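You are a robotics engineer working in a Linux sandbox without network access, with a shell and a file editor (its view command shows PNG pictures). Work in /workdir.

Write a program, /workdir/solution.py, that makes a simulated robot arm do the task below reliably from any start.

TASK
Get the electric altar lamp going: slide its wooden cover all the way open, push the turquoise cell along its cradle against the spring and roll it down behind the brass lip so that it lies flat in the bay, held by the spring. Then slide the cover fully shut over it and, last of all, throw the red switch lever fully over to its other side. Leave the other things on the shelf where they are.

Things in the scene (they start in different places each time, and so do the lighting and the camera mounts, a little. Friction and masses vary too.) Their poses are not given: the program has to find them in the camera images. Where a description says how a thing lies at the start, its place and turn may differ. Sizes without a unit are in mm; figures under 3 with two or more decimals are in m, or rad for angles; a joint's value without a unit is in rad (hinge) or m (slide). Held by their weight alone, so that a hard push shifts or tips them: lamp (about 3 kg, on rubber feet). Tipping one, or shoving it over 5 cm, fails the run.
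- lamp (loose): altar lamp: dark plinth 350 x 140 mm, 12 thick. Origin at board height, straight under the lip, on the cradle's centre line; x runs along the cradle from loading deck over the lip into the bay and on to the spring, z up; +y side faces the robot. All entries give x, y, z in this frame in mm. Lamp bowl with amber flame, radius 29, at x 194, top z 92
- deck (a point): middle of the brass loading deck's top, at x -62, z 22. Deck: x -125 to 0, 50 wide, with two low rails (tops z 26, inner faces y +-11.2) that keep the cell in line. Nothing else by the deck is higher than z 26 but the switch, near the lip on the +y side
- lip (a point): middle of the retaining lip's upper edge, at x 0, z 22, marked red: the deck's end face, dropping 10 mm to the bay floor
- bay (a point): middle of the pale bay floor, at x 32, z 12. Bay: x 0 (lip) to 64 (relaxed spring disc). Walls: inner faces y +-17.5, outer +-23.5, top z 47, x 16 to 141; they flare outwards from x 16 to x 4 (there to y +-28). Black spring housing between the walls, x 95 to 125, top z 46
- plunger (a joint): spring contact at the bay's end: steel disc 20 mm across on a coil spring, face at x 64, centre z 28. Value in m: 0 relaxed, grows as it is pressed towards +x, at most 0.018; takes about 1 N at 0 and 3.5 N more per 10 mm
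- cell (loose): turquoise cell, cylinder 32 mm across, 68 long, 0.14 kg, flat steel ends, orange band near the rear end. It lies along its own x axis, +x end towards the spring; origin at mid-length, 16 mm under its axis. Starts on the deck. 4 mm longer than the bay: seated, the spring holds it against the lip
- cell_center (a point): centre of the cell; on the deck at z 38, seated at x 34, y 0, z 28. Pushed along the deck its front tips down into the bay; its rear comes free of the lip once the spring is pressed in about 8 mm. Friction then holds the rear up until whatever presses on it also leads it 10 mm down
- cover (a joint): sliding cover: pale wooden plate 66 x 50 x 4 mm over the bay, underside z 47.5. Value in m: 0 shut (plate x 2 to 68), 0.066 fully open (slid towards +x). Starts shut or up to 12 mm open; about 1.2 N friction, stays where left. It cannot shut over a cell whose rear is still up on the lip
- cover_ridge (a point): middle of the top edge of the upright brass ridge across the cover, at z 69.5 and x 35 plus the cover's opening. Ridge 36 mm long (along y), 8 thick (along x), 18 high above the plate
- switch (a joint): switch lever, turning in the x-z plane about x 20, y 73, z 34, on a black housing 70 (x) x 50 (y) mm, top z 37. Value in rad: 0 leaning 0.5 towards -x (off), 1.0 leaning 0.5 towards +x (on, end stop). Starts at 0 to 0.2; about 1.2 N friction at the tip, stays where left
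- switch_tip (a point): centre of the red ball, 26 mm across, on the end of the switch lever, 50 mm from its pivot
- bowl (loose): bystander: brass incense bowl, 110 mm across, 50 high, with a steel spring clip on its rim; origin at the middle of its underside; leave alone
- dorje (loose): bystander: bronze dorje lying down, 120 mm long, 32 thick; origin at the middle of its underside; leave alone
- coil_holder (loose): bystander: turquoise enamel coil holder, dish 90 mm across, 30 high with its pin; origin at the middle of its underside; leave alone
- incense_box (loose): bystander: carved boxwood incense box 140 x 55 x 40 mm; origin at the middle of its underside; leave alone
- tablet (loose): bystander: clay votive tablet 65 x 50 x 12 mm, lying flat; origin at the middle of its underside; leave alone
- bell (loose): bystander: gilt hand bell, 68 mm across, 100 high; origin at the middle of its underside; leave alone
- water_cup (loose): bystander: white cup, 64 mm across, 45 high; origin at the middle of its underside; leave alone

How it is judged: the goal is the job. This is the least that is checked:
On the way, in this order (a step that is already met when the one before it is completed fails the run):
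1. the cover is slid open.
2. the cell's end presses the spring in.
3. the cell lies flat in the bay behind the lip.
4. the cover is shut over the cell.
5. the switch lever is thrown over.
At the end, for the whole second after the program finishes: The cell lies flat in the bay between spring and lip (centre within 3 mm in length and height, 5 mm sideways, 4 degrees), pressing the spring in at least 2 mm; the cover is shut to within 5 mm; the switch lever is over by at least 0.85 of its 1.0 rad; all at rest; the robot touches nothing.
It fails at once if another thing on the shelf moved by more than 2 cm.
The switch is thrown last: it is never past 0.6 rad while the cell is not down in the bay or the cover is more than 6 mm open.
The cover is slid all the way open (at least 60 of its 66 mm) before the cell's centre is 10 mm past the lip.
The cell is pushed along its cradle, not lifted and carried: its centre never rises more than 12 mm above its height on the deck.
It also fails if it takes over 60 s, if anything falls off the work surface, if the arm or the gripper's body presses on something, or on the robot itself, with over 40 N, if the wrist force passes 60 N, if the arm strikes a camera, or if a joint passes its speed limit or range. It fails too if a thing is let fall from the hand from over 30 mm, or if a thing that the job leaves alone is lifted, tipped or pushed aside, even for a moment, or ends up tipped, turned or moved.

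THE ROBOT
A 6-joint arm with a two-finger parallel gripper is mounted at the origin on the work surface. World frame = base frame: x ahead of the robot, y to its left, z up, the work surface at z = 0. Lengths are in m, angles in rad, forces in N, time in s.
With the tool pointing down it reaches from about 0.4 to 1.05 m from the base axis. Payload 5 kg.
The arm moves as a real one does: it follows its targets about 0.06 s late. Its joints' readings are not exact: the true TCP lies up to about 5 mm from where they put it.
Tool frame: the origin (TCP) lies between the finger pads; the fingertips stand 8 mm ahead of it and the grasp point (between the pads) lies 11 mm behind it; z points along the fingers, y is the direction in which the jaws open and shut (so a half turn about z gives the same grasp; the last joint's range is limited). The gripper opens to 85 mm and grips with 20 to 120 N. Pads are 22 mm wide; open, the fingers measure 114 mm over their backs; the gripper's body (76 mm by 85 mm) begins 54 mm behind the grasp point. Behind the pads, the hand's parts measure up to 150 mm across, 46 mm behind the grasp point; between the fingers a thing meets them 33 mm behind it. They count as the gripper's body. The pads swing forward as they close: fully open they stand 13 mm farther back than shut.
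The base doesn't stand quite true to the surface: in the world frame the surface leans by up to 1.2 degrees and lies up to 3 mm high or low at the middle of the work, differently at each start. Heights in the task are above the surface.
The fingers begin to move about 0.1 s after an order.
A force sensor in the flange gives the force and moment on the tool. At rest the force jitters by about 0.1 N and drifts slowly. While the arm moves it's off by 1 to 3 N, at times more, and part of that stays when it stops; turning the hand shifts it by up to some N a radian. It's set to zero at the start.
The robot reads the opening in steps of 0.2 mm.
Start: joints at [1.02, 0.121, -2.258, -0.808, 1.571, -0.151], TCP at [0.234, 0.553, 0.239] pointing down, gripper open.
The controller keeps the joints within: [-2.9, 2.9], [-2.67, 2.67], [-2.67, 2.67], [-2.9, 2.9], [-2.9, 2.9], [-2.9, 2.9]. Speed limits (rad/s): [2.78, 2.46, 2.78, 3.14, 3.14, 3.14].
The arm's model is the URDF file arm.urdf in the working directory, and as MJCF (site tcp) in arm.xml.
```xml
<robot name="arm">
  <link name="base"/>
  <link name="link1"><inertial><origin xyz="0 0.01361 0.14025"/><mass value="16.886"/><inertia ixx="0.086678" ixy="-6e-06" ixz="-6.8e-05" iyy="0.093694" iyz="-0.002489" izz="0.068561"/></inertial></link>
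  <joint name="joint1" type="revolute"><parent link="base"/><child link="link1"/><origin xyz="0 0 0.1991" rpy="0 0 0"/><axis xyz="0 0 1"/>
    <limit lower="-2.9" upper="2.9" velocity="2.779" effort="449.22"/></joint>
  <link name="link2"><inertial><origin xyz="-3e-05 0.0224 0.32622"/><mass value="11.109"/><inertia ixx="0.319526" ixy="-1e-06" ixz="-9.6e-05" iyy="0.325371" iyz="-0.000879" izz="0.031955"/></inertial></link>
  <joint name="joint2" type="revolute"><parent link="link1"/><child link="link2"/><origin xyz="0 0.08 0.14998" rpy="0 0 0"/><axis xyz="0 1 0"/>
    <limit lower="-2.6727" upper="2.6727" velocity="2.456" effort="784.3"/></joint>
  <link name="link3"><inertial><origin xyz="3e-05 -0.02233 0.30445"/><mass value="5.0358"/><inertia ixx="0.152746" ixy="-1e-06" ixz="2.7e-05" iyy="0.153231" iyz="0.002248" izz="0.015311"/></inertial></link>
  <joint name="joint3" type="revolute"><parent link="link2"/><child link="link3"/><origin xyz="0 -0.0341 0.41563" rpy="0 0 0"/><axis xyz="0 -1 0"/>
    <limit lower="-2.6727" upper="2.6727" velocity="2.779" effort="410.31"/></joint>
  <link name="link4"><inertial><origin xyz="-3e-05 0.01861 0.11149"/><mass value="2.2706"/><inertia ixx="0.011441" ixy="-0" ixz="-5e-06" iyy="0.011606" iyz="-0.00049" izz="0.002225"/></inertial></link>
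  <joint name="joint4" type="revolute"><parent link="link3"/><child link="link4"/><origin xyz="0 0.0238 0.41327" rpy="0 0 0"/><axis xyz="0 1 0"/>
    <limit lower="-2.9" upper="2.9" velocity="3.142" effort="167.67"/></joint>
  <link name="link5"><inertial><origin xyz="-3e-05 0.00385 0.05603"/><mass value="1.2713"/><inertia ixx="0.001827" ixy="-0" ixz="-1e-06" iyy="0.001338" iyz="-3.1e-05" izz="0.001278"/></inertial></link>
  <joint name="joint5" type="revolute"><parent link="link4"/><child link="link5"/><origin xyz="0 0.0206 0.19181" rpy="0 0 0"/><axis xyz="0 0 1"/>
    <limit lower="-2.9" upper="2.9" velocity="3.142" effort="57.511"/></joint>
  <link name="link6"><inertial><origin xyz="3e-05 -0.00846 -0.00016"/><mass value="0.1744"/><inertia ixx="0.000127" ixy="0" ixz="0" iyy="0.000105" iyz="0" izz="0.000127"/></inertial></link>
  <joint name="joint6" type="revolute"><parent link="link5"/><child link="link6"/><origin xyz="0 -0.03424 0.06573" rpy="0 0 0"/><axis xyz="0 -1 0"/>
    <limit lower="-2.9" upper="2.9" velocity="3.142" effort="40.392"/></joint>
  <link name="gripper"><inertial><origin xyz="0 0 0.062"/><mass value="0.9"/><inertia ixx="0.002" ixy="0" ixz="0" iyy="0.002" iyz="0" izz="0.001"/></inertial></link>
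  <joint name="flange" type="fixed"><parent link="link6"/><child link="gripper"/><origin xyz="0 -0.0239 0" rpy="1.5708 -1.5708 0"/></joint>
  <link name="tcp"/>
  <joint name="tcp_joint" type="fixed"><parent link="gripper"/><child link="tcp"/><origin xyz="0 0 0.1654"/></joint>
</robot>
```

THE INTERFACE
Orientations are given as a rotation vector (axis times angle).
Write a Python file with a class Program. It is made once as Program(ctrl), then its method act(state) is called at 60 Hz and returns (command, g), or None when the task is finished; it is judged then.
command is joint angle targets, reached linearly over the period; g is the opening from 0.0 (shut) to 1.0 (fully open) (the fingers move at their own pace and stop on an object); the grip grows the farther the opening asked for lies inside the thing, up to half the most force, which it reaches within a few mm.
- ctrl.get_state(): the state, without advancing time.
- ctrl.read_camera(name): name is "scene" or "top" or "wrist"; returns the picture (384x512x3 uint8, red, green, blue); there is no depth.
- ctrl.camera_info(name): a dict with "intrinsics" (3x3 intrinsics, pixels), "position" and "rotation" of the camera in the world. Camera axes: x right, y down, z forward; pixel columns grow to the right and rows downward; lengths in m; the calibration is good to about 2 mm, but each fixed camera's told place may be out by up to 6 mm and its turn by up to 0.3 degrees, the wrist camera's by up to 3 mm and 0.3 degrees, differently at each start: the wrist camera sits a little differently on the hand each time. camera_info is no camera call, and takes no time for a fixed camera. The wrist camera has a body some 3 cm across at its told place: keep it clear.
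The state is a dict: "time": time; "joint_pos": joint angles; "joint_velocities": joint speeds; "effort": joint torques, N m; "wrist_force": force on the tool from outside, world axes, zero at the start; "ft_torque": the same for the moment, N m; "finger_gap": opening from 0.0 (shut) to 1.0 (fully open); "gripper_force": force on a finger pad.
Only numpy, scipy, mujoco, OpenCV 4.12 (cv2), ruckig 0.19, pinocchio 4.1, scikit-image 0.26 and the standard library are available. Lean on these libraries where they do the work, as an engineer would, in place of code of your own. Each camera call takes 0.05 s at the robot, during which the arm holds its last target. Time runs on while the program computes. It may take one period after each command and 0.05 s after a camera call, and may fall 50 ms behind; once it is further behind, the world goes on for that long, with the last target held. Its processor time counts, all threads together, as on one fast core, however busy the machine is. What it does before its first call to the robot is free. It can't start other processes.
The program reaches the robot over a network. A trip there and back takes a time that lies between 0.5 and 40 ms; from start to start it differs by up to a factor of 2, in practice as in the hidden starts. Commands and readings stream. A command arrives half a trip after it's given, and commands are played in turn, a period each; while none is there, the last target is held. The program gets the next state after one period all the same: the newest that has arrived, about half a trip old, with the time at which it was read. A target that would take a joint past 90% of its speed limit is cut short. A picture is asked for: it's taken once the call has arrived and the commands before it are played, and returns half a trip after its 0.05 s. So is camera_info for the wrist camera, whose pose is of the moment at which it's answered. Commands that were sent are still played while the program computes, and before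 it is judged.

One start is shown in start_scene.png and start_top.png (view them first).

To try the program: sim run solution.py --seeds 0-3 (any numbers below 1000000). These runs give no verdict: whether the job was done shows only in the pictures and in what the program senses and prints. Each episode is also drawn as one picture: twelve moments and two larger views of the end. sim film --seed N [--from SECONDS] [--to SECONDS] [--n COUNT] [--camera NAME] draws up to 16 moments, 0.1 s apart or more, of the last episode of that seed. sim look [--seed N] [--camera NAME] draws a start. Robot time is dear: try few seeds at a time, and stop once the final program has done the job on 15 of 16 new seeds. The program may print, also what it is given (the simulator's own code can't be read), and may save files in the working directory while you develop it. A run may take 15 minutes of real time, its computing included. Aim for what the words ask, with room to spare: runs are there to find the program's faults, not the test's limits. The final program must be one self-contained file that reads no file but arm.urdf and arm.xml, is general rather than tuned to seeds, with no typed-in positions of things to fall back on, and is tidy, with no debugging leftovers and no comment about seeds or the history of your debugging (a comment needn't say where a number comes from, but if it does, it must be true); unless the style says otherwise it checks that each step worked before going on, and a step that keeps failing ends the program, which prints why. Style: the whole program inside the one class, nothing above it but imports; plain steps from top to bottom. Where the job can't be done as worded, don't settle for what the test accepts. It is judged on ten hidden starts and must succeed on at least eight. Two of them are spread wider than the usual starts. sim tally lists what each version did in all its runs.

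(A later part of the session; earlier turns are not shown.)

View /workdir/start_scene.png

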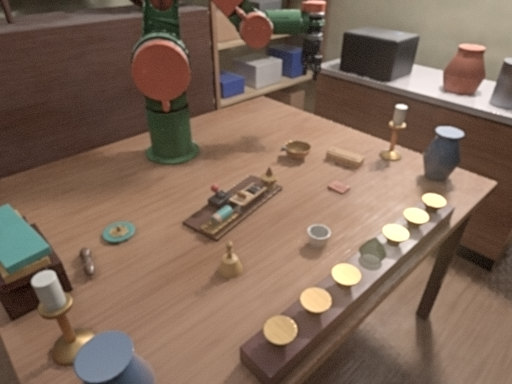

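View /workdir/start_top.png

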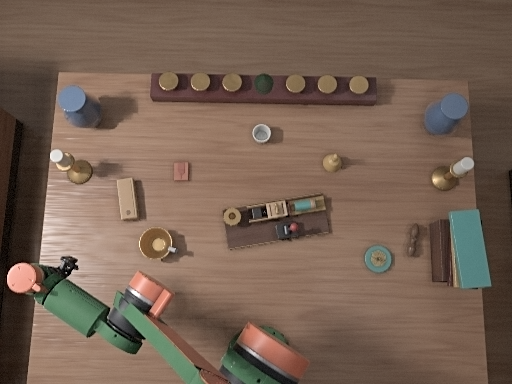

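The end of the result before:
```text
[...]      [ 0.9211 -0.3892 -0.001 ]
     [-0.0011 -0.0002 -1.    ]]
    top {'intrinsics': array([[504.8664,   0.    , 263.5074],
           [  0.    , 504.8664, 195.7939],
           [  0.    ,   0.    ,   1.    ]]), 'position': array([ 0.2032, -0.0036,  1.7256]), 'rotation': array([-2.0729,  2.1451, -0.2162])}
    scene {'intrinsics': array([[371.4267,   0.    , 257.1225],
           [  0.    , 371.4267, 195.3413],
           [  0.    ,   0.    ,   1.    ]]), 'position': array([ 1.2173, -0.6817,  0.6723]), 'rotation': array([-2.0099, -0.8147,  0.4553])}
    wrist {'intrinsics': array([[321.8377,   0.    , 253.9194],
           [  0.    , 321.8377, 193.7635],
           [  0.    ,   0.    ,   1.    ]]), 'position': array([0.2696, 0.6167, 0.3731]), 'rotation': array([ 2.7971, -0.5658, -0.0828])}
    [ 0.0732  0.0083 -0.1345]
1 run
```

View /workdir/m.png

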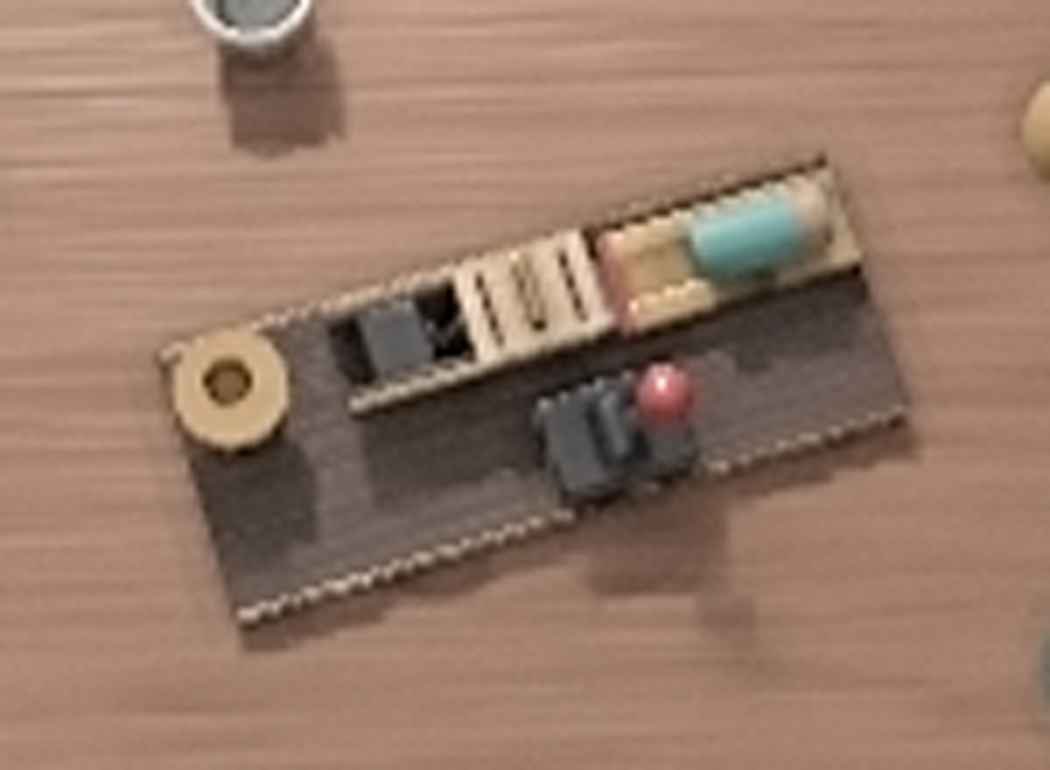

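```bash
cd /workdir; cat > dev/survey.py <<'E'
import numpy as np, mujoco, pickle, cv2, time, os
from scipy.spatial.transform import Rotation as Rot
class Program:
    def __init__(s,ctrl):
        s.c=ctrl; s.m=mujoco.MjModel.from_xml_path('arm.xml'); s.d=mujoco.MjData(s.m); s.gen=s.run()
    def act(s,st):
        s.st=st
        return next(s.gen,None)
    def fk(s,q):
        s.d.qpos[:]=q; mujoco.mj_kinematics(s.m,s.d); mujoco.mj_comPos(s.m,s.d)
        return s.d.site_xpos[0].copy(), s.d.site_xmat[0].reshape(3,3).copy()
    def ik(s,p,R):
        q=s.q.copy(); J=np.zeros((6,6))
        for i in range(10):
            a,b=s.fk(q); e=np.r_[p-a,Rot.from_matrix(R@b.T).as_rotvec()]
            if np.linalg.norm(e)<1e-6: break
            mujoco.mj_jacSite(s.m,s.d,J[:3],J[3:],0); q+=np.linalg.solve(J,e)
        return q
    def move(s,p,R,T):
        p0,R0=s.fk(s.q); w=Rot.from_matrix(R@R0.T).as_rotvec(); n=int(T*60)
        for i in range(1,n+25):
            t=min(i/n,1); u=t**3*(10-15*t+6*t*t)
            s.q=s.ik(p0+u*(p-p0),Rot.from_rotvec(u*w).as_matrix()@R0); yield s.q,0.
    def coarse(s,im,info):
        K=info['intrinsics'];R=Rot.from_rotvec(info['rotation']).as_matrix();c=info['position']
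        st=.004
        X,Y=np.meshgrid(np.arange(.2,1.1,st),np.arange(-.6,.6,st))
        P=(np.stack([X,Y,0*X+.03],-1)-c)@R@K.T
        pl=cv2.remap(im,(P[...,:2]/P[...,2:]).astype('f4'),None,cv2.INTER_LINEAR)
        pl=cv2.cvtColor(pl,cv2.COLOR_RGB2GRAY).astype('f4')
        u,v=np.meshgrid(np.arange(-55,56)*4.,np.arange(-55,56)*4.)
        best=(-1,)
        for yaw in np.radians(np.arange(30,151,3)):
            x=u*np.cos(yaw)+v*np.sin(yaw)+50;y=-u*np.sin(yaw)+v*np.cos(yaw)+35
            T=np.ones(u.shape,'f4')
            T[(abs(x-50)<175)&(abs(y-35)<70)]=0
            T[(x>-125)&(x<72)&(abs(y)<25)]=1
            T[np.hypot(x-194,y)<29]=1
            _,sc,_,l=cv2.minMaxLoc(cv2.matchTemplate(pl,T,cv2.TM_CCOEFF_NORMED))
            if sc>best[0]: best=(sc,yaw,X[l[1]+55,l[0]+55],Y[l[1]+55,l[0]+55])
        print(best)
        L=Rot.from_rotvec([0,0,best[1]]).as_matrix()
        return np.array([best[2],best[3],0])-L@[.05,.035,0],L
    def run(s):
        np.set_printoptions(precision=4,suppress=True)
        s.q=np.array(s.st['joint_pos'])
        im=s.c.read_camera('top');i=s.c.camera_info('top')
        o,L=s.coarse(im,i); out=dict(top=(im,i),o=o,L=L,v=[])
        T=L@np.array([[0,-1,0],[-1,0,0],[0,0,-1.]])
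        for k,p in enumerate([(50,50,200),(100,40,130),(20,40,130),(-60,40,130),(20,80,130)]):
            yield from s.move(o+L@p/1000,T,2.2 if k==0 else .8)
            im=s.c.read_camera('wrist');i=s.c.camera_info('wrist');a,b=s.fk(s.st['joint_pos'])
            print(b.T@(i['position']-a),Rot.from_matrix(b.T@Rot.from_rotvec(i['rotation']).as_matrix()).as_rotvec(),a-s.fk(s.q)[0],s.st['wrist_force'],s.st['gripper_force'],s.st['finger_gap'])
            out['v'].append((im,i,a,b))
        pickle.dump(out,open('dev/sv_%d.pkl'%(o[0]*1e4),'wb'))
E
sim run dev/survey.py --seeds 1,5,6; ls dev; python -c "
import cv2,pickle,glob,numpy as np
r=[np.hstack([pickle.load(open(f,'rb'))['v'][k][0] for k in (0,1,3)]) for f in sorted(glob.glob('dev/sv*pkl'))]
cv2.imwrite('m.png',np.vstack(r)[...,::-1])"
```

View /workdir/m.png

```text
seed 1: ran (9.16 s)
  peaks (forces smoothed over 0.04 s; joint_speed as a share of its limit): {'wrist_N': 1.23, 'joint_speed': 0.43}
  printed:
    (0.6760358214378357, np.float64(1.8325957145940461), np.float64(0.5720000000000003), np.float64(-0.007999999999999452))
    [ 0.0734  0.0084 -0.1345] [-0.2291 -0.228   1.5581] [-0.0002  0.0004  0.0006] [-2.7699  0.1838 -0.1363] 0.0 0.0
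    [ 0.0732  0.0083 -0.1342] [-0.2293 -0.2286  1.5581] [ 0.002  -0.0003  0.0049] [-2.7714  0.1229 -0.5702] 0.0 0.0
    [ 0.0731  0.0083 -0.1344] [-0.2292 -0.2284  1.5581] [0.0004 0.0005 0.0002] [-2.4637  0.1325  0.3655] 0.0 0.0
    [ 0.0732  0.0083 -0.1345] [-0.2291 -0.2281  1.5581] [0.0003 0.0005 0.0004] [-3.1027 -0.0855 -0.3955] 0.0 0.0
    [ 0.0732  0.0083 -0.1345] [-0.2291 -0.2281  1.5581] [ 0.0001 -0.0002 -0.0009] [-2.1884 -0.1811  0.2073] 0.0 0.0
seed 5: ran (9.3 s)
  peaks (forces smoothed over 0.04 s; joint_speed as a share of its limit): {'wrist_N': 1.24, 'joint_speed': 0.37}
  printed:
    (0.6532073020935059, np.float64(1.413716694115407), np.float64(0.5600000000000003), np.float64(0.06000000000000061))
    [ 0.0734  0.0083 -0.1346] [-0.2289 -0.2279  1.5581] [-0.0002  0.0003  0.0005] [ 2.456  -0.8274  0.1853] 0.0 0.0
    [ 0.073   0.0084 -0.1339] [-0.23   -0.2287  1.558 ] [0.0028 0.     0.0061] [ 1.9378 -1.1744  0.4322] 0.0 0.0
    [ 0.0732  0.0083 -0.1345] [-0.2291 -0.2281  1.5581] [-0.0005  0.0008 -0.0003] [ 2.5908 -0.7009  0.5097] 0.0 0.0
    [ 0.0731  0.0083 -0.1344] [-0.2293 -0.2284  1.558 ] [0.0003 0.0007 0.0002] [ 2.8317 -0.6005  0.1833] 0.0 0.0
    [ 0.0734  0.0083 -0.1346] [-0.2288 -0.2279  1.5581] [-0.0003 -0.0007 -0.0003] [ 2.5682 -1.1152 -0.1125] 0.0 0.0
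seed 6: ran (9.17 s)
  peaks (forces smoothed over 0.04 s; joint_speed as a share of its limit): {'wrist_N': 2.58, 'joint_speed': 0.39}
  printed:
    (0.6734364628791809, np.float64(1.4660765716752369), np.float64(0.47200000000000025), np.float64(0.056000000000000605))
    [ 0.0733  0.0083 -0.1344] [-0.2292 -0.2282  1.5581] [-0.      0.0004  0.0005] [ 1.5553 -2.5088  0.1073] 0.0 0.0
    [ 0.0731  0.0084 -0.1339] [-0.23   -0.2288  1.558 ] [0.0034 0.     0.0065] [ 1.5249 -2.3013 -0.9765] 0.0 0.0
    [ 0.0732  0.0083 -0.1345] [-0.2291 -0.2281  1.5581] [-0.0005  0.0008 -0.0003] [ 1.111  -2.8998 -0.0592] 0.0 0.0
    [ 0.0732  0.0083 -0.1345] [-0.2291 -0.2281  1.5581] [0.0008 0.0005 0.0004] [ 1.3447 -2.5225  0.0922] 0.0 0.0
    [ 0.0732  0.0083 -0.1345] [-0.2291 -0.2281  1.5581] [ 0.0517 -0.008   0.0313] [ 1.9381 -2.7714  0.8266] 0.0 0.0
seed 1 drawn, picture: /workdir/pics/film_4_1.png
seed 5 drawn, picture: /workdir/pics/film_4_5.png
seed 6 drawn, picture: /workdir/pics/film_4_6.png
3 run
info.pkl
info.py
survey.py
sv_5015.pkl
sv_5867.pkl
sv_6187.pkl
```

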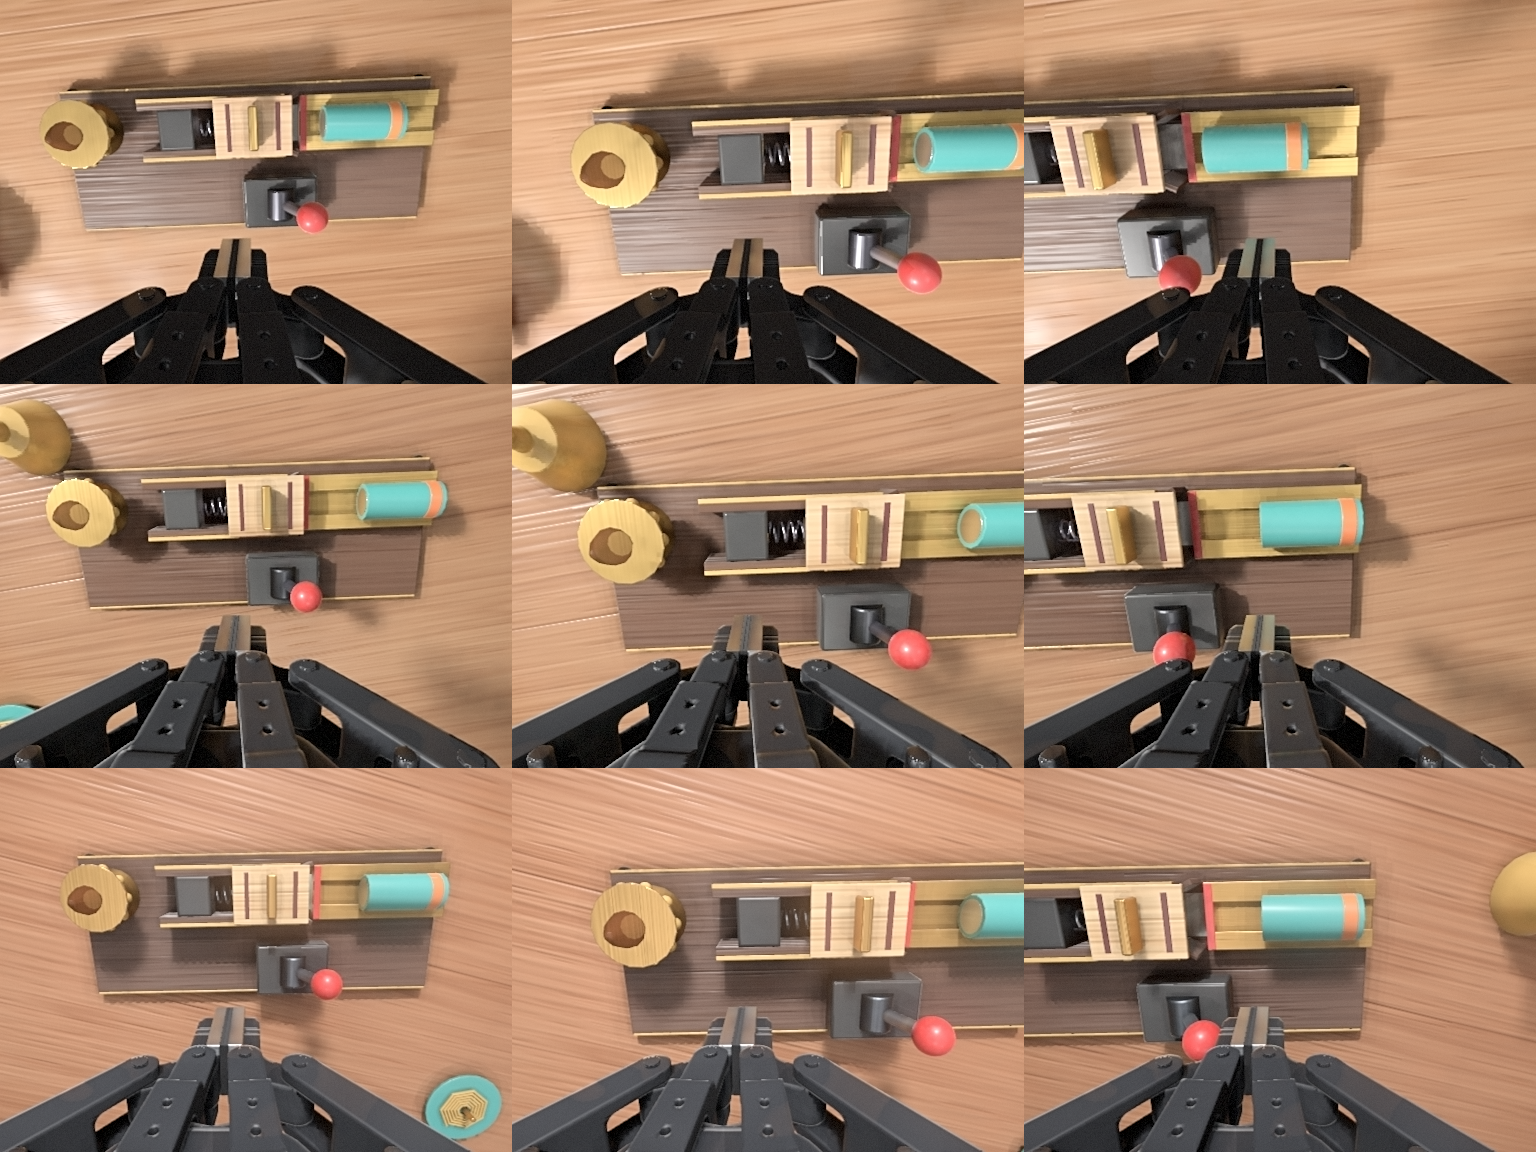

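```bash
cd /workdir; cat > dev/off.py <<'E'
import sys; sys.path.insert(0,'dev')
from survey import *
import glob
np.set_printoptions(precision=2,suppress=True)
s=Program(None)
for tilt in (0,10,20,30):
  for z in (.04,.08,.13):
    s.q=np.array([0, 0.121, -2.258, -0.808, 1.571, 0])
    R=Rot.from_rotvec([0,np.radians(tilt),0]).as_matrix()@np.diag([1,-1,-1.])
    for x in np.arange(.65,.25,-.005):
        s.q=s.ik(np.array([x,0,z]),R)
        if s.q[2]<-2.62: break
    print(tilt,z,round(x,3),s.q)
rows=[]
for f in sorted(glob.glob('dev/sv*pkl')):
    D=pickle.load(open(f,'rb')); r=[]
    for k,z in ((2,22),(3,22)):
        im,info,a,b=D['v'][k]
        K=info['intrinsics'];R=Rot.from_rotvec(info['rotation']).as_matrix();c=info['position']
        X,Y=np.meshgrid(np.arange(-160,160,.4),np.arange(-50,120,.4))
        P=(np.stack([X,Y,0*X+z],-1)/1000@D['L'].T+D['o']-c)@R@K.T
        pl=cv2.remap(im,(P[...,:2]/P[...,2:]).astype('f4'),None,cv2.INTER_LINEAR)
        if k==2: print(K,cv2.cvtColor(pl,cv2.COLOR_RGB2HSV)[125,370:470:3].tolist())
        pl[125,::4]=255;pl[::4,400]=255
        r.append(pl)
    rows.append(np.hstack(r))
cv2.imwrite('m.png',np.vstack(rows)[...,::-1])
E
python dev/off.py
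```

View /workdir/m.png

View /workdir/pics/film_4_6.png

```text
0 0.04 0.46 [-0.2   0.69 -2.63 -1.74  1.57 -0.2 ]
0 0.08 0.475 [-0.19  0.49 -2.62 -1.54  1.57 -0.19]
0 0.13 0.475 [-0.19  0.24 -2.63 -1.31  1.57 -0.19]
10 0.04 0.43 [-0.19  0.48 -2.63 -1.37  1.54 -0.19]
10 0.08 0.435 [-0.19  0.29 -2.63 -1.18  1.54 -0.19]
10 0.13 0.43 [-0.19  0.05 -2.63 -0.94  1.54 -0.19]
20 0.04 0.385 [-0.2   0.33 -2.63 -1.04  1.5  -0.19]
20 0.08 0.385 [-0.2   0.14 -2.62 -0.85  1.5  -0.19]
20 0.13 0.37 [-0.2  -0.11 -2.63 -0.61  1.5  -0.19]
30 0.04 0.335 [-0.2   0.22 -2.62 -0.75  1.47 -0.18]
30 0.08 0.325 [-0.21  0.02 -2.63 -0.57  1.47 -0.18]
30 0.13 0.31 [-0.22 -0.22 -2.62 -0.31  1.46 -0.19]
[[321.84   0.   253.92]
 [  0.   321.84 193.76]
 [  0.     0.     1.  ]] [[19, 125, 143], [19, 135, 127], [18, 128, 131], [14, 128, 139], [8, 131, 152], [3, 139, 156], [1, 139, 163], [1, 140, 160], [2, 133, 151], [4, 100, 153], [6, 73, 129], [10, 42, 108], [13, 21, 109], [13, 15, 118], [13, 14, 127], [13, 18, 131], [12, 25, 132], [14, 50, 127], [16, 60, 188], [18, 55, 255], [17, 64, 255], [18, 66, 255], [17, 67, 255], [18, 68, 255], [17, 68, 255], [17, 68, 255], [17, 64, 255], [13, 65, 253], [9, 87, 172], [5, 93, 143], [4, 96, 130], [8, 99, 132], [12, 70, 205], [14, 75, 198]]
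[[321.84   0.   253.92]
 [  0.   321.84 193.76]
 [  0.     0.     1.  ]] [[18, 137, 123], [14, 136, 129], [8, 153, 123], [4, 151, 133], [1, 153, 132], [1, 162, 123], [3, 176, 103], [8, 108, 154], [14, 75, 218], [16, 69, 250], [17, 75, 246], [17, 77, 246], [17, 77, 245], [17, 77, 245], [17, 77, 242], [16, 75, 244], [15, 71, 247], [11, 78, 206], [6, 107, 136], [4, 95, 143], [6, 105, 129], [11, 84, 163], [15, 80, 178], [16, 84, 169], [16, 87, 161], [16, 90, 151], [16, 93, 143], [16, 91, 140], [16, 94, 136], [16, 92, 139], [17, 96, 130], [16, 99, 124], [16, 99, 119], [16, 103, 114]]
[[321.84   0.   253.92]
 [  0.   321.84 193.76]
 [  0.     0.     1.  ]] [[14, 45, 174], [14, 41, 166], [15, 48, 166], [17, 63, 181], [17, 65, 236], [17, 71, 252], [17, 74, 252], [17, 74, 250], [17, 74, 250], [17, 75, 250], [17, 75, 251], [16, 73, 254], [16, 68, 253], [11, 90, 190], [8, 97, 165], [7, 93, 170], [9, 97, 169], [13, 73, 233], [15, 72, 254], [16, 74, 250], [17, 76, 247], [16, 77, 243], [17, 78, 242], [16, 77, 241], [16, 78, 240], [16, 76, 243], [16, 78, 239], [16, 77, 234], [16, 80, 225], [16, 80, 224], [16, 79, 225], [15, 93, 206], [15, 125, 169], [16, 128, 180]]
```

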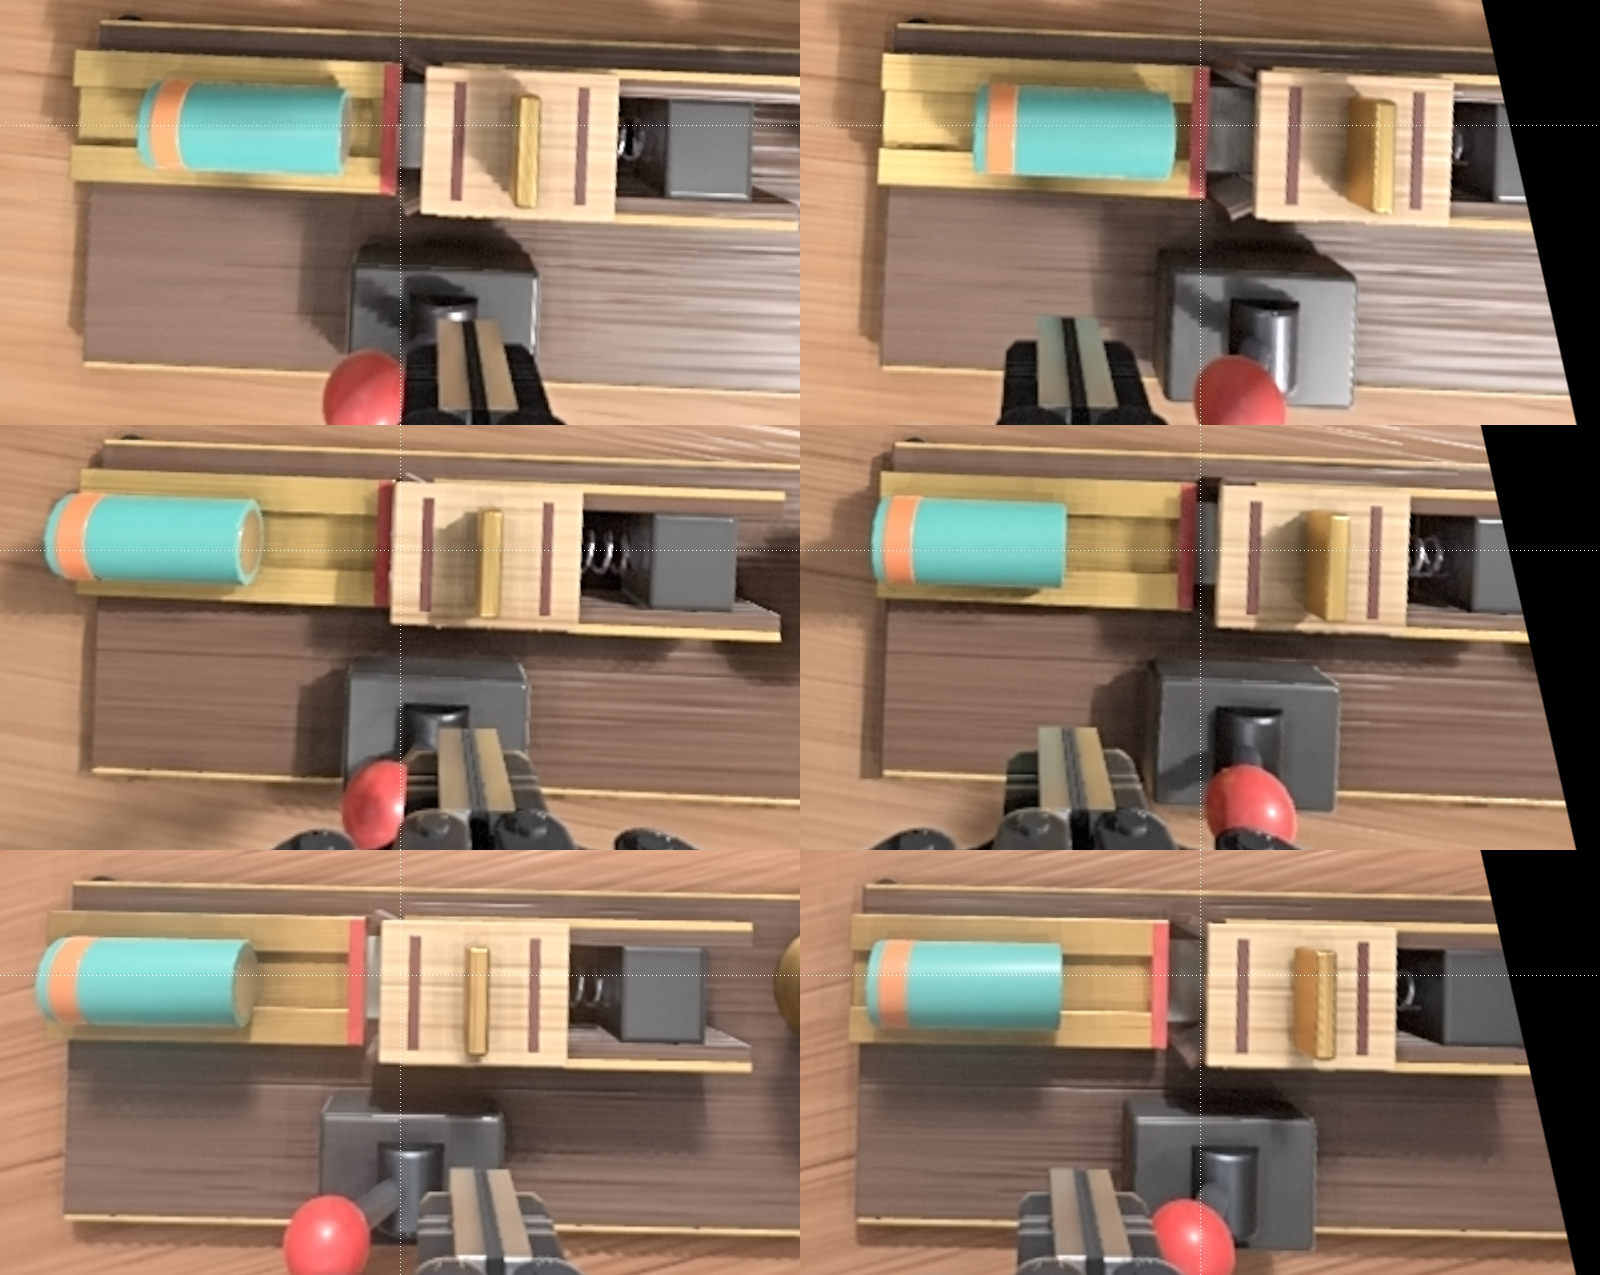

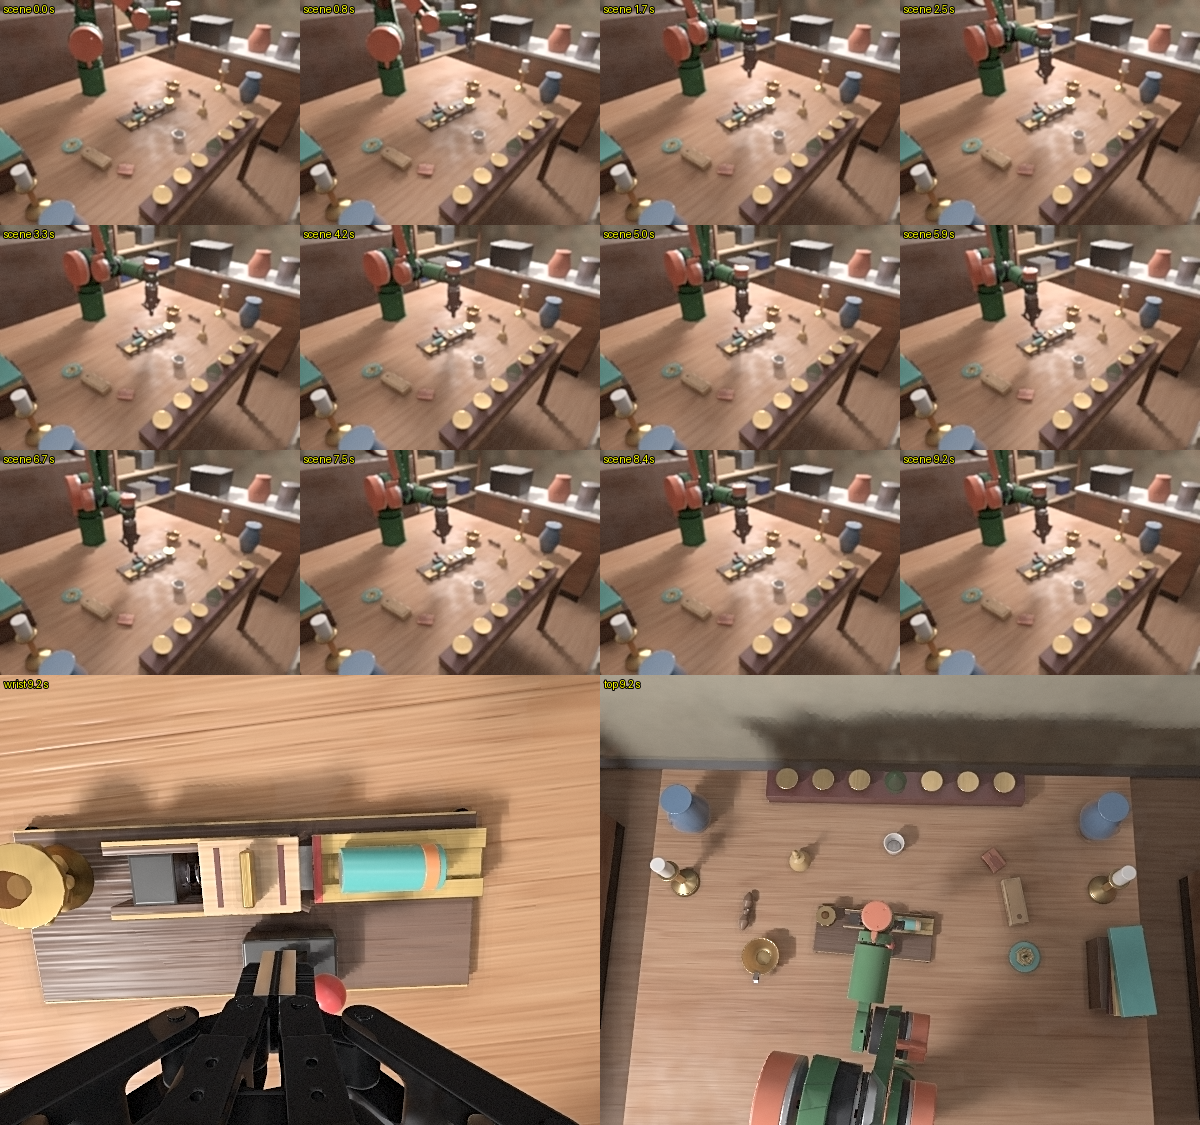

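```bash
cd /workdir; cat > solution.py <<'E'
import cv2
import mujoco
import numpy as np
from scipy.spatial.transform import Rotation


class Program:
    """Loads the altar lamp's cell and switches the lamp on.

    The shut fingers serve as a pusher, their backs facing along the cradle.
    Unless called "world", positions are in mm in the lamp's frame; the "tip" is
    the middle of the two fingertips. Each step is a generator of commands and
    raises RuntimeError when its check fails.
    """

    # Robot
    RATE = 60
    TIP_AHEAD = 8.0         # fingertips ahead of the TCP
    FINGER = 7.5            # half thickness of the shut fingers
    PAD = 11.0              # half width of a pad
    UPRIGHT_REACH = 490.0   # nearer the base than this the hand has to lean
    REACH_PER_RAD = 240.0   # inward reach gained by leaning
    JOINT_SPEED = 0.9       # rad/s, mean over a move
    TOUCH_FORCE = 5.0       # N
    JAM_FORCE = 18.0        # N
    TRIES = 3

    # Lamp
    LIP_MARK = np.array([-3.0, 0.0, 22.0])
    PLATE_TOP = 51.5
    RIDGE_SHUT, RIDGE_OPEN, RIDGE_HALF = 35.0, 101.0, 4.0
    CELL_LENGTH, CELL_AXIS_ON_DECK, CELL_TOP_SEATED = 68.0, 38.0, 44.0
    BALL_OFF, BALL_ON, BALL_Y, BALL_RADIUS = -4.0, 44.0, 73.0, 13.0

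    # Heights of the tip
    RIDGE_Z, PUSH_Z, SEAT_Z, BALL_Z = 57.0, 44.0, 31.0, 72.0
    OVER_RIDGE_Z, OVER_ALL_Z = 85.0, 120.0

    def __init__(self, ctrl):
        self.ctrl = ctrl
        self.model = mujoco.MjModel.from_xml_path("arm.xml")
        self.data = mujoco.MjData(self.model)
        self.state = ctrl.get_state()
        self.target = np.array(self.state["joint_pos"])
        self.origin = None      # the lamp's frame in the world
        self.axes = None
        self.sight = None       # line of sight to the lip, per mm of height
        self.lean = 0.0         # of the hand, about the cradle's direction
        self.commands = self.job()

    def act(self, state):
        self.state = state
        return next(self.commands, None)

    # ---------------------------------------------------------------- the job

    def job(self):
        for step in (self.find_lamp, self.survey_lamp, self.feel_height,
                     self.open_cover, self.load_cell, self.shut_cover,
                     self.throw_switch):
            for _ in range(self.TRIES):
                try:
                    yield from step()
                    break
                except RuntimeError as fault:
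                    print(f"{step.__name__}: {fault}")
                    yield from self.withdraw()
            else:
                print(f"Giving up: {step.__name__} failed {self.TRIES} times.")
                return
        yield from self.withdraw()
        print("Cell seated, cover shut, switch on.")

    def find_lamp(self):
        """Rough pose: match a light-and-dark sketch of the lamp to the top view."""
        yield from self.wait(0.05)
        pitch, half, middle = 4.0, 55, np.array([50.0, 35.0, 0.0])
        xs, ys = np.arange(100, 1100, pitch), np.arange(-600, 600, pitch)
        plan = self.rectify(self.photograph("top"), np.zeros(3), np.eye(3), xs, ys, 30)
        grey = cv2.cvtColor(plan, cv2.COLOR_RGB2GRAY).astype(np.float32)
        v, u = np.mgrid[-half:half + 1, -half:half + 1] * pitch
        matches = []
        for yaw in np.radians(np.arange(21, 160, 3)):
            x = middle[0] + u * np.cos(yaw) + v * np.sin(yaw)
            y = middle[1] - u * np.sin(yaw) + v * np.cos(yaw)
            around = (abs(x - middle[0]) > 175) | (abs(y - middle[1]) > 70)
            deck_and_cover = (x < 72) & (abs(y) < 25)
            bowl = np.hypot(x - 194, y) < 29
            sketch = (around | deck_and_cover | bowl).astype(np.float32)
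            scores = cv2.matchTemplate(grey, sketch, cv2.TM_CCOEFF_NORMED)
            _, score, _, (col, row) = cv2.minMaxLoc(scores)
            matches.append((score, yaw, xs[col + half], ys[row + half]))
        score, yaw, x, y = max(matches)
        if score < 0.4:
            raise RuntimeError(f"no lamp in the top view (best match {score:.2f})")
        self.axes = Rotation.from_euler("z", yaw).as_matrix()
        self.origin = np.array([x, y, 0.0]) - self.axes @ middle

    def survey_lamp(self):
        """Fine pose: direction from the lamp's long edges, place from the red lip."""
        self.lean = self.lean_for(20)
        yield from self.move([-35, 20, 200], speed=400)
        photo = yield from self.look_from([-35, 20, self.OVER_ALL_Z])
        self.axes = self.see_direction(photo)
        self.origin = self.origin + self.axes @ (self.see_lip(photo) - self.LIP_MARK)
        sight = self.origin + self.axes @ self.LIP_MARK - photo["position"]
        self.sight = sight / sight[2]

    def feel_height(self):
        """Touch the cover's plate, since the camera gives no depth."""
        contact = self.PLATE_TOP + self.PAD * np.sin(self.lean)
        yield from self.hop([15, 0, contact + 15], self.OVER_RIDGE_Z)
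        tip = yield from self.feel([0, 0, -1], 30)
        self.origin = self.origin + self.sight * (tip[2] - contact)

    def open_cover(self):
        """Push the ridge to its end stop, which also fixes the lamp's x by touch."""
        start = self.RIDGE_SHUT - self.RIDGE_HALF - self.FINGER
        stop = self.RIDGE_OPEN - self.RIDGE_HALF - self.FINGER
        yield from self.hop([start - 8, 0, self.RIDGE_Z], self.RIDGE_Z)
        yield from self.move([stop - 8, 0, self.RIDGE_Z], speed=50)
        tip = yield from self.feel([1, 0, 0], 18)
        if abs(tip[0] - stop) > 6.5:
            raise RuntimeError(f"the cover stopped {stop - tip[0]:.1f} mm short of open")
        self.origin = self.origin + self.axes[:, 0] * (tip[0] - stop)

    def load_cell(self):
        """Push the cell into the spring, lead its rear down, and press it home."""
        yield from self.rise(self.OVER_RIDGE_Z)
        photo = yield from self.look_from([-55, 0, self.OVER_ALL_Z])
        rear, _ = self.see_cell(photo, self.CELL_AXIS_ON_DECK)
        past_lip = 8 - self.FINGER
        yield from self.hop([rear - self.FINGER - 7, 0, self.PUSH_Z], self.OVER_RIDGE_Z)
        yield from self.move([past_lip, 0, self.PUSH_Z], speed=35)
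        yield from self.move([past_lip, 0, self.SEAT_Z], speed=12)
        yield from self.move([past_lip - 15, 0, self.SEAT_Z], speed=15)

        yield from self.hop([10, 0, self.CELL_TOP_SEATED + 14], self.CELL_TOP_SEATED + 16)
        tip = yield from self.feel([0, 0, -1], 20)
        proud = tip[2] - self.CELL_TOP_SEATED
        if abs(proud) > 3:
            raise RuntimeError(f"the cell's rear stands {proud:.1f} mm high")

    def shut_cover(self):
        start = self.RIDGE_OPEN + self.RIDGE_HALF + self.FINGER
        stop = self.RIDGE_SHUT + self.RIDGE_HALF + self.FINGER
        yield from self.hop([start + 8, 0, self.RIDGE_Z], self.OVER_RIDGE_Z)
        yield from self.move([stop + 5, 0, self.RIDGE_Z], speed=50)
        tip = yield from self.feel([-1, 0, 0], 14)
        if tip[0] - stop > 3:
            raise RuntimeError(f"the cover stopped {tip[0] - stop:.1f} mm short of shut")

    def throw_switch(self):
        start = self.BALL_OFF - self.BALL_RADIUS - self.FINGER
        stop = self.BALL_ON - self.BALL_RADIUS - self.FINGER
        yield from self.rise(self.OVER_ALL_Z)
        self.lean = self.lean_for(self.BALL_Y)
        yield from self.hop([start - 10, self.BALL_Y, self.BALL_Z], self.OVER_ALL_Z)
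        yield from self.move([stop - 6, self.BALL_Y, self.BALL_Z], speed=40)
        tip = yield from self.feel([1, 0, 0], 14)
        if stop - tip[0] > 4:
            raise RuntimeError(f"the lever stopped {stop - tip[0]:.1f} mm short of on")

    # ----------------------------------------------------------------- seeing

    def photograph(self, camera):
        image = self.ctrl.read_camera(camera)
        info = self.ctrl.camera_info(camera)
        turn = Rotation.from_rotvec(info["rotation"]).as_matrix()
        return {"image": image, "position": 1000 * np.array(info["position"]),
                "projection": np.array(info["intrinsics"]) @ turn.T}

    def look_from(self, point):
        yield from self.move(point)
        yield from self.settle()
        return self.photograph("wrist")

    @staticmethod
    def rectify(photo, origin, axes, xs, ys, z):
        """Plan view of the plane at height z of a frame: columns xs, rows ys."""
        x, y = np.meshgrid(xs, ys)
        world = np.dstack([x, y, np.full(x.shape, z)]) @ axes.T + origin
        pixels = (world - photo["position"]) @ photo["projection"].T
        pixels = (pixels[..., :2] / pixels[..., 2:]).astype(np.float32)
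        return cv2.remap(photo["image"], pixels, None, cv2.INTER_LINEAR,
                         borderMode=cv2.BORDER_REPLICATE)

    def see_direction(self, photo):
        """The axes along which the lamp's long edges add up most sharply."""
        def sharpness(axes):
            plan = self.rectify(photo, self.origin, axes,
                                np.arange(-120, 130, 2.0), np.arange(-50, 40, 0.5), 22)
            return np.sum(np.diff(plan.mean(axis=1), axis=0) ** 2)

        turns = Rotation.from_rotvec(np.outer(np.radians(np.arange(-7, 7, 0.15)), [0, 0, 1]))
        return max(turns.as_matrix() @ self.axes, key=sharpness)

    def see_lip(self, photo):
        """Middle of the red mark across the end of the deck."""
        xs, ys = np.arange(-40, 35, 0.5), np.arange(-48, 48, 0.5)
        plan = self.rectify(photo, self.origin, self.axes, xs, ys, self.LIP_MARK[2])
        hue, saturation, _ = cv2.split(cv2.cvtColor(plan, cv2.COLOR_RGB2HSV))
        red = ((hue < 7) | (hue > 170)) & (saturation > 110)
        for x0, x1, y0, y1 in self.patches(red, xs, ys):
            if 3 < x1 - x0 < 11 and 44 < y1 - y0 < 56:
                return np.array([(x0 + x1) / 2, (y0 + y1) / 2, self.LIP_MARK[2]])
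        raise RuntimeError("the lip's red mark is not in sight")

    def see_cell(self, photo, z):
        """x of the cell's rear and front, given the height of its axis."""
        xs, ys = np.arange(-145, 85, 0.5), np.arange(-22, 22, 0.5)
        plan = self.rectify(photo, self.origin, self.axes, xs, ys, z)
        hue, saturation, _ = cv2.split(cv2.cvtColor(plan, cv2.COLOR_RGB2HSV))
        turquoise = (hue > 70) & (hue < 100) & (saturation > 50)
        along = xs[turquoise.mean(axis=0) > 0.25]
        if along.size < 60 or along[-1] - along[0] > self.CELL_LENGTH + 20:
            raise RuntimeError("the cell is not in sight in the cradle")
        return along[0], along[-1]

    @staticmethod
    def patches(mask, xs, ys):
        """Bounds (x0, x1, y0, y1) of the mask's solid patches, largest first."""
        solid = cv2.morphologyEx(mask.astype(np.uint8), cv2.MORPH_OPEN, np.ones((5, 5), np.uint8))
        stats = cv2.connectedComponentsWithStats(solid)[2][1:]
        return [(xs[col], xs[col + width - 1], ys[row], ys[row + height - 1])
                for col, row, width, height, _ in sorted(stats, key=lambda s: -s[4])]

    # ----------------------------------------------------------------- moving

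    def wait(self, seconds):
        for _ in range(round(seconds * self.RATE)):
            yield self.target, 0.0

    def settle(self):
        """Hold until the arm has come to rest, for a second at most."""
        yield from self.wait(0.15)
        for _ in range(self.RATE):
            if np.abs(self.state["joint_velocities"]).max() < 0.01:
                return
            yield self.target, 0.0

    def move(self, point, speed=110, guarded=True):
        """Smooth straight move of the tip at a mean speed in mm/s; stops if jammed."""
        start, start_turn = self.forward(self.target)
        way = self.origin + self.axes @ point - start
        swing = Rotation.from_matrix(self.hand_turn() @ start_turn.T).as_rotvec()
        joint_way = np.abs(self.inverse(start + way, self.hand_turn()) - self.target).max()
        seconds = max(np.linalg.norm(way) / speed, joint_way / self.JOINT_SPEED,
                      0.1 * np.sqrt(np.linalg.norm(way)), 0.05)
        rest_force = self.force()
        for t in np.linspace(0, 1, round(seconds * self.RATE) + 1)[1:]:
            if guarded and np.linalg.norm(self.force() - rest_force) > self.JAM_FORCE:
                self.target = np.array(self.state["joint_pos"])
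                raise RuntimeError(f"the hand is blocked at {self.tip().round()}")
            share = t ** 3 * (10 - 15 * t + 6 * t ** 2)
            turn = Rotation.from_rotvec(share * swing).as_matrix() @ start_turn
            self.target = self.inverse(start + share * way, turn)
            yield self.target, 0.0

    def rise(self, height, guarded=True):
        x, y, z = self.tip(self.target)
        if z < height:
            yield from self.move([x, y, height], guarded=guarded)

    def hop(self, point, height):
        """Go up to at least this height, across, and down to the point."""
        yield from self.rise(height)
        yield from self.move([point[0], point[1], self.tip(self.target)[2]])
        yield from self.move(point, speed=80)

    def withdraw(self):
        if self.origin is not None:
            yield from self.rise(self.OVER_ALL_Z, guarded=False)
        yield from self.settle()

    def feel(self, direction, reach, speed=8.0):
        """Creep until something firm is met, ease off, and return where it was."""
        direction = np.array(direction, float)
        heading = self.axes @ direction
        yield from self.settle()
        start, turn = self.forward(self.target)
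        rest_force = self.force()
        for travel in np.arange(0, reach, speed / self.RATE):
            if (rest_force - self.force()) @ heading > self.TOUCH_FORCE:
                contact = self.tip()
                yield from self.move(contact - 4 * direction, guarded=False)
                return contact
            self.target = self.inverse(start + travel * heading, turn)
            yield self.target, 0.0
        raise RuntimeError(f"felt nothing firm on the way to {self.tip().round()}")

    def force(self):
        return np.array(self.state["wrist_force"])

    # ------------------------------------------------------------- kinematics

    def lean_for(self, y):
        """Least lean that keeps the elbow off its limit along the lamp's line y."""
        line = [self.origin + self.axes @ [x, y, 0] for x in range(-140, 141, 20)]
        nearest = min(np.hypot(*point[:2]) for point in line)
        return max(0.0, (self.UPRIGHT_REACH - nearest) / self.REACH_PER_RAD)

    def hand_turn(self):
        """Fingers down, jaws along the cradle, camera on the side away from the switch."""
        upright = np.array([[0, -1, 0], [-1, 0, 0], [0, 0, -1]])
        return self.axes @ Rotation.from_euler("x", self.lean).as_matrix() @ upright

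    def tip(self, joints=None):
        """The tip in the lamp's frame, at the measured joints unless others are given."""
        world, _ = self.forward(self.state["joint_pos"] if joints is None else joints)
        return self.axes.T @ (world - self.origin)

    def forward(self, joints):
        """World position (mm) and turn of the tip."""
        self.data.qpos[:] = joints
        mujoco.mj_kinematics(self.model, self.data)
        tcp = self.data.site("tcp")
        turn = tcp.xmat.reshape(3, 3).copy()
        return 1000 * tcp.xpos + self.TIP_AHEAD * turn[:, 2], turn

    def inverse(self, position, turn):
        """Joints for a world pose of the tip, by Newton steps from the present target."""
        joints = self.target.copy()
        jacobian = np.zeros((6, 6))
        for _ in range(40):
            at, at_turn = self.forward(joints)
            error = np.r_[(position - at) / 1000,
                          Rotation.from_matrix(turn @ at_turn.T).as_rotvec()]
            if np.linalg.norm(error) < 1e-6:
                break
            mujoco.mj_comPos(self.model, self.data)
            mujoco.mj_jac(self.model, self.data, jacobian[:3], jacobian[3:],
                          at / 1000, self.model.body("gripper").id)
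            step = np.linalg.solve(jacobian, error)
            joints += step * min(1.0, 0.3 / np.abs(step).max())
        return joints
E
cat > dev/tail.py <<'E'

Base=Program
import pickle
class Program(Base):
    def __init__(s,c):
        super().__init__(c); s.log=[]; s.ph=[]; s.tag=''; np.set_printoptions(precision=2,suppress=True)
    def act(s,st):
        r=super().act(st)
        s.log.append(np.r_[st['time'],s.forward(s.target)[0],s.forward(st['joint_pos'])[0],st['wrist_force'],s.target,st['joint_pos'],st['joint_velocities']])
        if r is None:
            s.photograph('wrist')
            name='dev/log_%d_%d.pkl'%(s.origin[0],s.origin[1]); print(name,'origin',s.origin,'yaw',round(np.degrees(np.arctan2(s.axes[1,0],s.axes[0,0])),1),'lean',round(np.degrees(s.lean),1),'q3min',np.array(s.log)[:,12].min().round(3))
            pickle.dump(dict(log=np.array(s.log),ph=s.ph,o=s.origin,A=s.axes),open(name,'wb'))
        return r
    def photograph(s,c):
        p=super().photograph(c); s.ph.append(p); return p
    def feel(s,*a,**k):
        n=len(s.log)
        r=yield from super().feel(*a,**k)
        F=np.array(s.log[n:])[:,7:10]@(s.axes@a[0])
        print('t %.1f feel'%s.state['time'],a[0],r,'peak %.1f'%(F[8]-F.min())); return r
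    def see_lip(s,p):
        r=super().see_lip(p); print('lip',r); return r
    def see_cell(s,*p):
        r=super().see_cell(*p); print('cell',np.array(r)); return r
E
cat solution.py dev/tail.py > dev/run.py; sim run dev/run.py --seeds 1,6
```

```text
seed 1: ran (27.77 s, 0.16 s of it while the program computed)
  peaks (forces smoothed over 0.04 s; joint_speed as a share of its limit): {'wrist_N': 21.72, 'joint_speed': 0.39}
  printed:
    lip [-16.    5.5  22. ]
    t 8.0 feel [0, 0, -1] [14.97 -0.06 51.86] peak 22.1
    open_cover: felt nothing firm on the way to [97.  0. 57.]
    t 18.7 feel [1, 0, 0] [98.19  0.05 57.07] peak 8.4
    open_cover: the cover stopped -8.7 mm short of open
    t 25.3 feel [1, 0, 0] [98.17  0.01 57.03] peak 7.8
    open_cover: the cover stopped -8.7 mm short of open
    Giving up: open_cover failed 3 times.
    dev/log_617_-61.pkl origin [617.2  -61.27   0.36] yaw 106.3 lean 0.0 q3min -2.563
seed 6: ran (21.32 s, 0.15 s of it while the program computed)
  peaks (forces smoothed over 0.04 s; joint_speed as a share of its limit): {'wrist_N': 21.68, 'joint_speed': 0.4}
  printed:
    lip [-1.   3.5 22. ]
    t 7.4 feel [0, 0, -1] [15.02 -0.06 56.38] peak 24.4
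    t 9.6 feel [1, 0, 0] [81.57 -0.07 57.  ] peak 8.4
    open_cover: the cover stopped 7.9 mm short of open
    t 14.2 feel [1, 0, 0] [81.55 -0.01 56.91] peak 8.3
    open_cover: the cover stopped 8.0 mm short of open
    t 18.9 feel [1, 0, 0] [81.54 -0.01 56.91] peak 8.6
    open_cover: the cover stopped 8.0 mm short of open
    Giving up: open_cover failed 3 times.
    dev/log_499_3.pkl origin [499.28   3.95   4.36] yaw 86.5 lean 2.7 q3min -2.66
seed 1 drawn, picture: /workdir/pics/film_6_1.png
seed 6 drawn, picture: /workdir/pics/film_6_6.png
2 run
```

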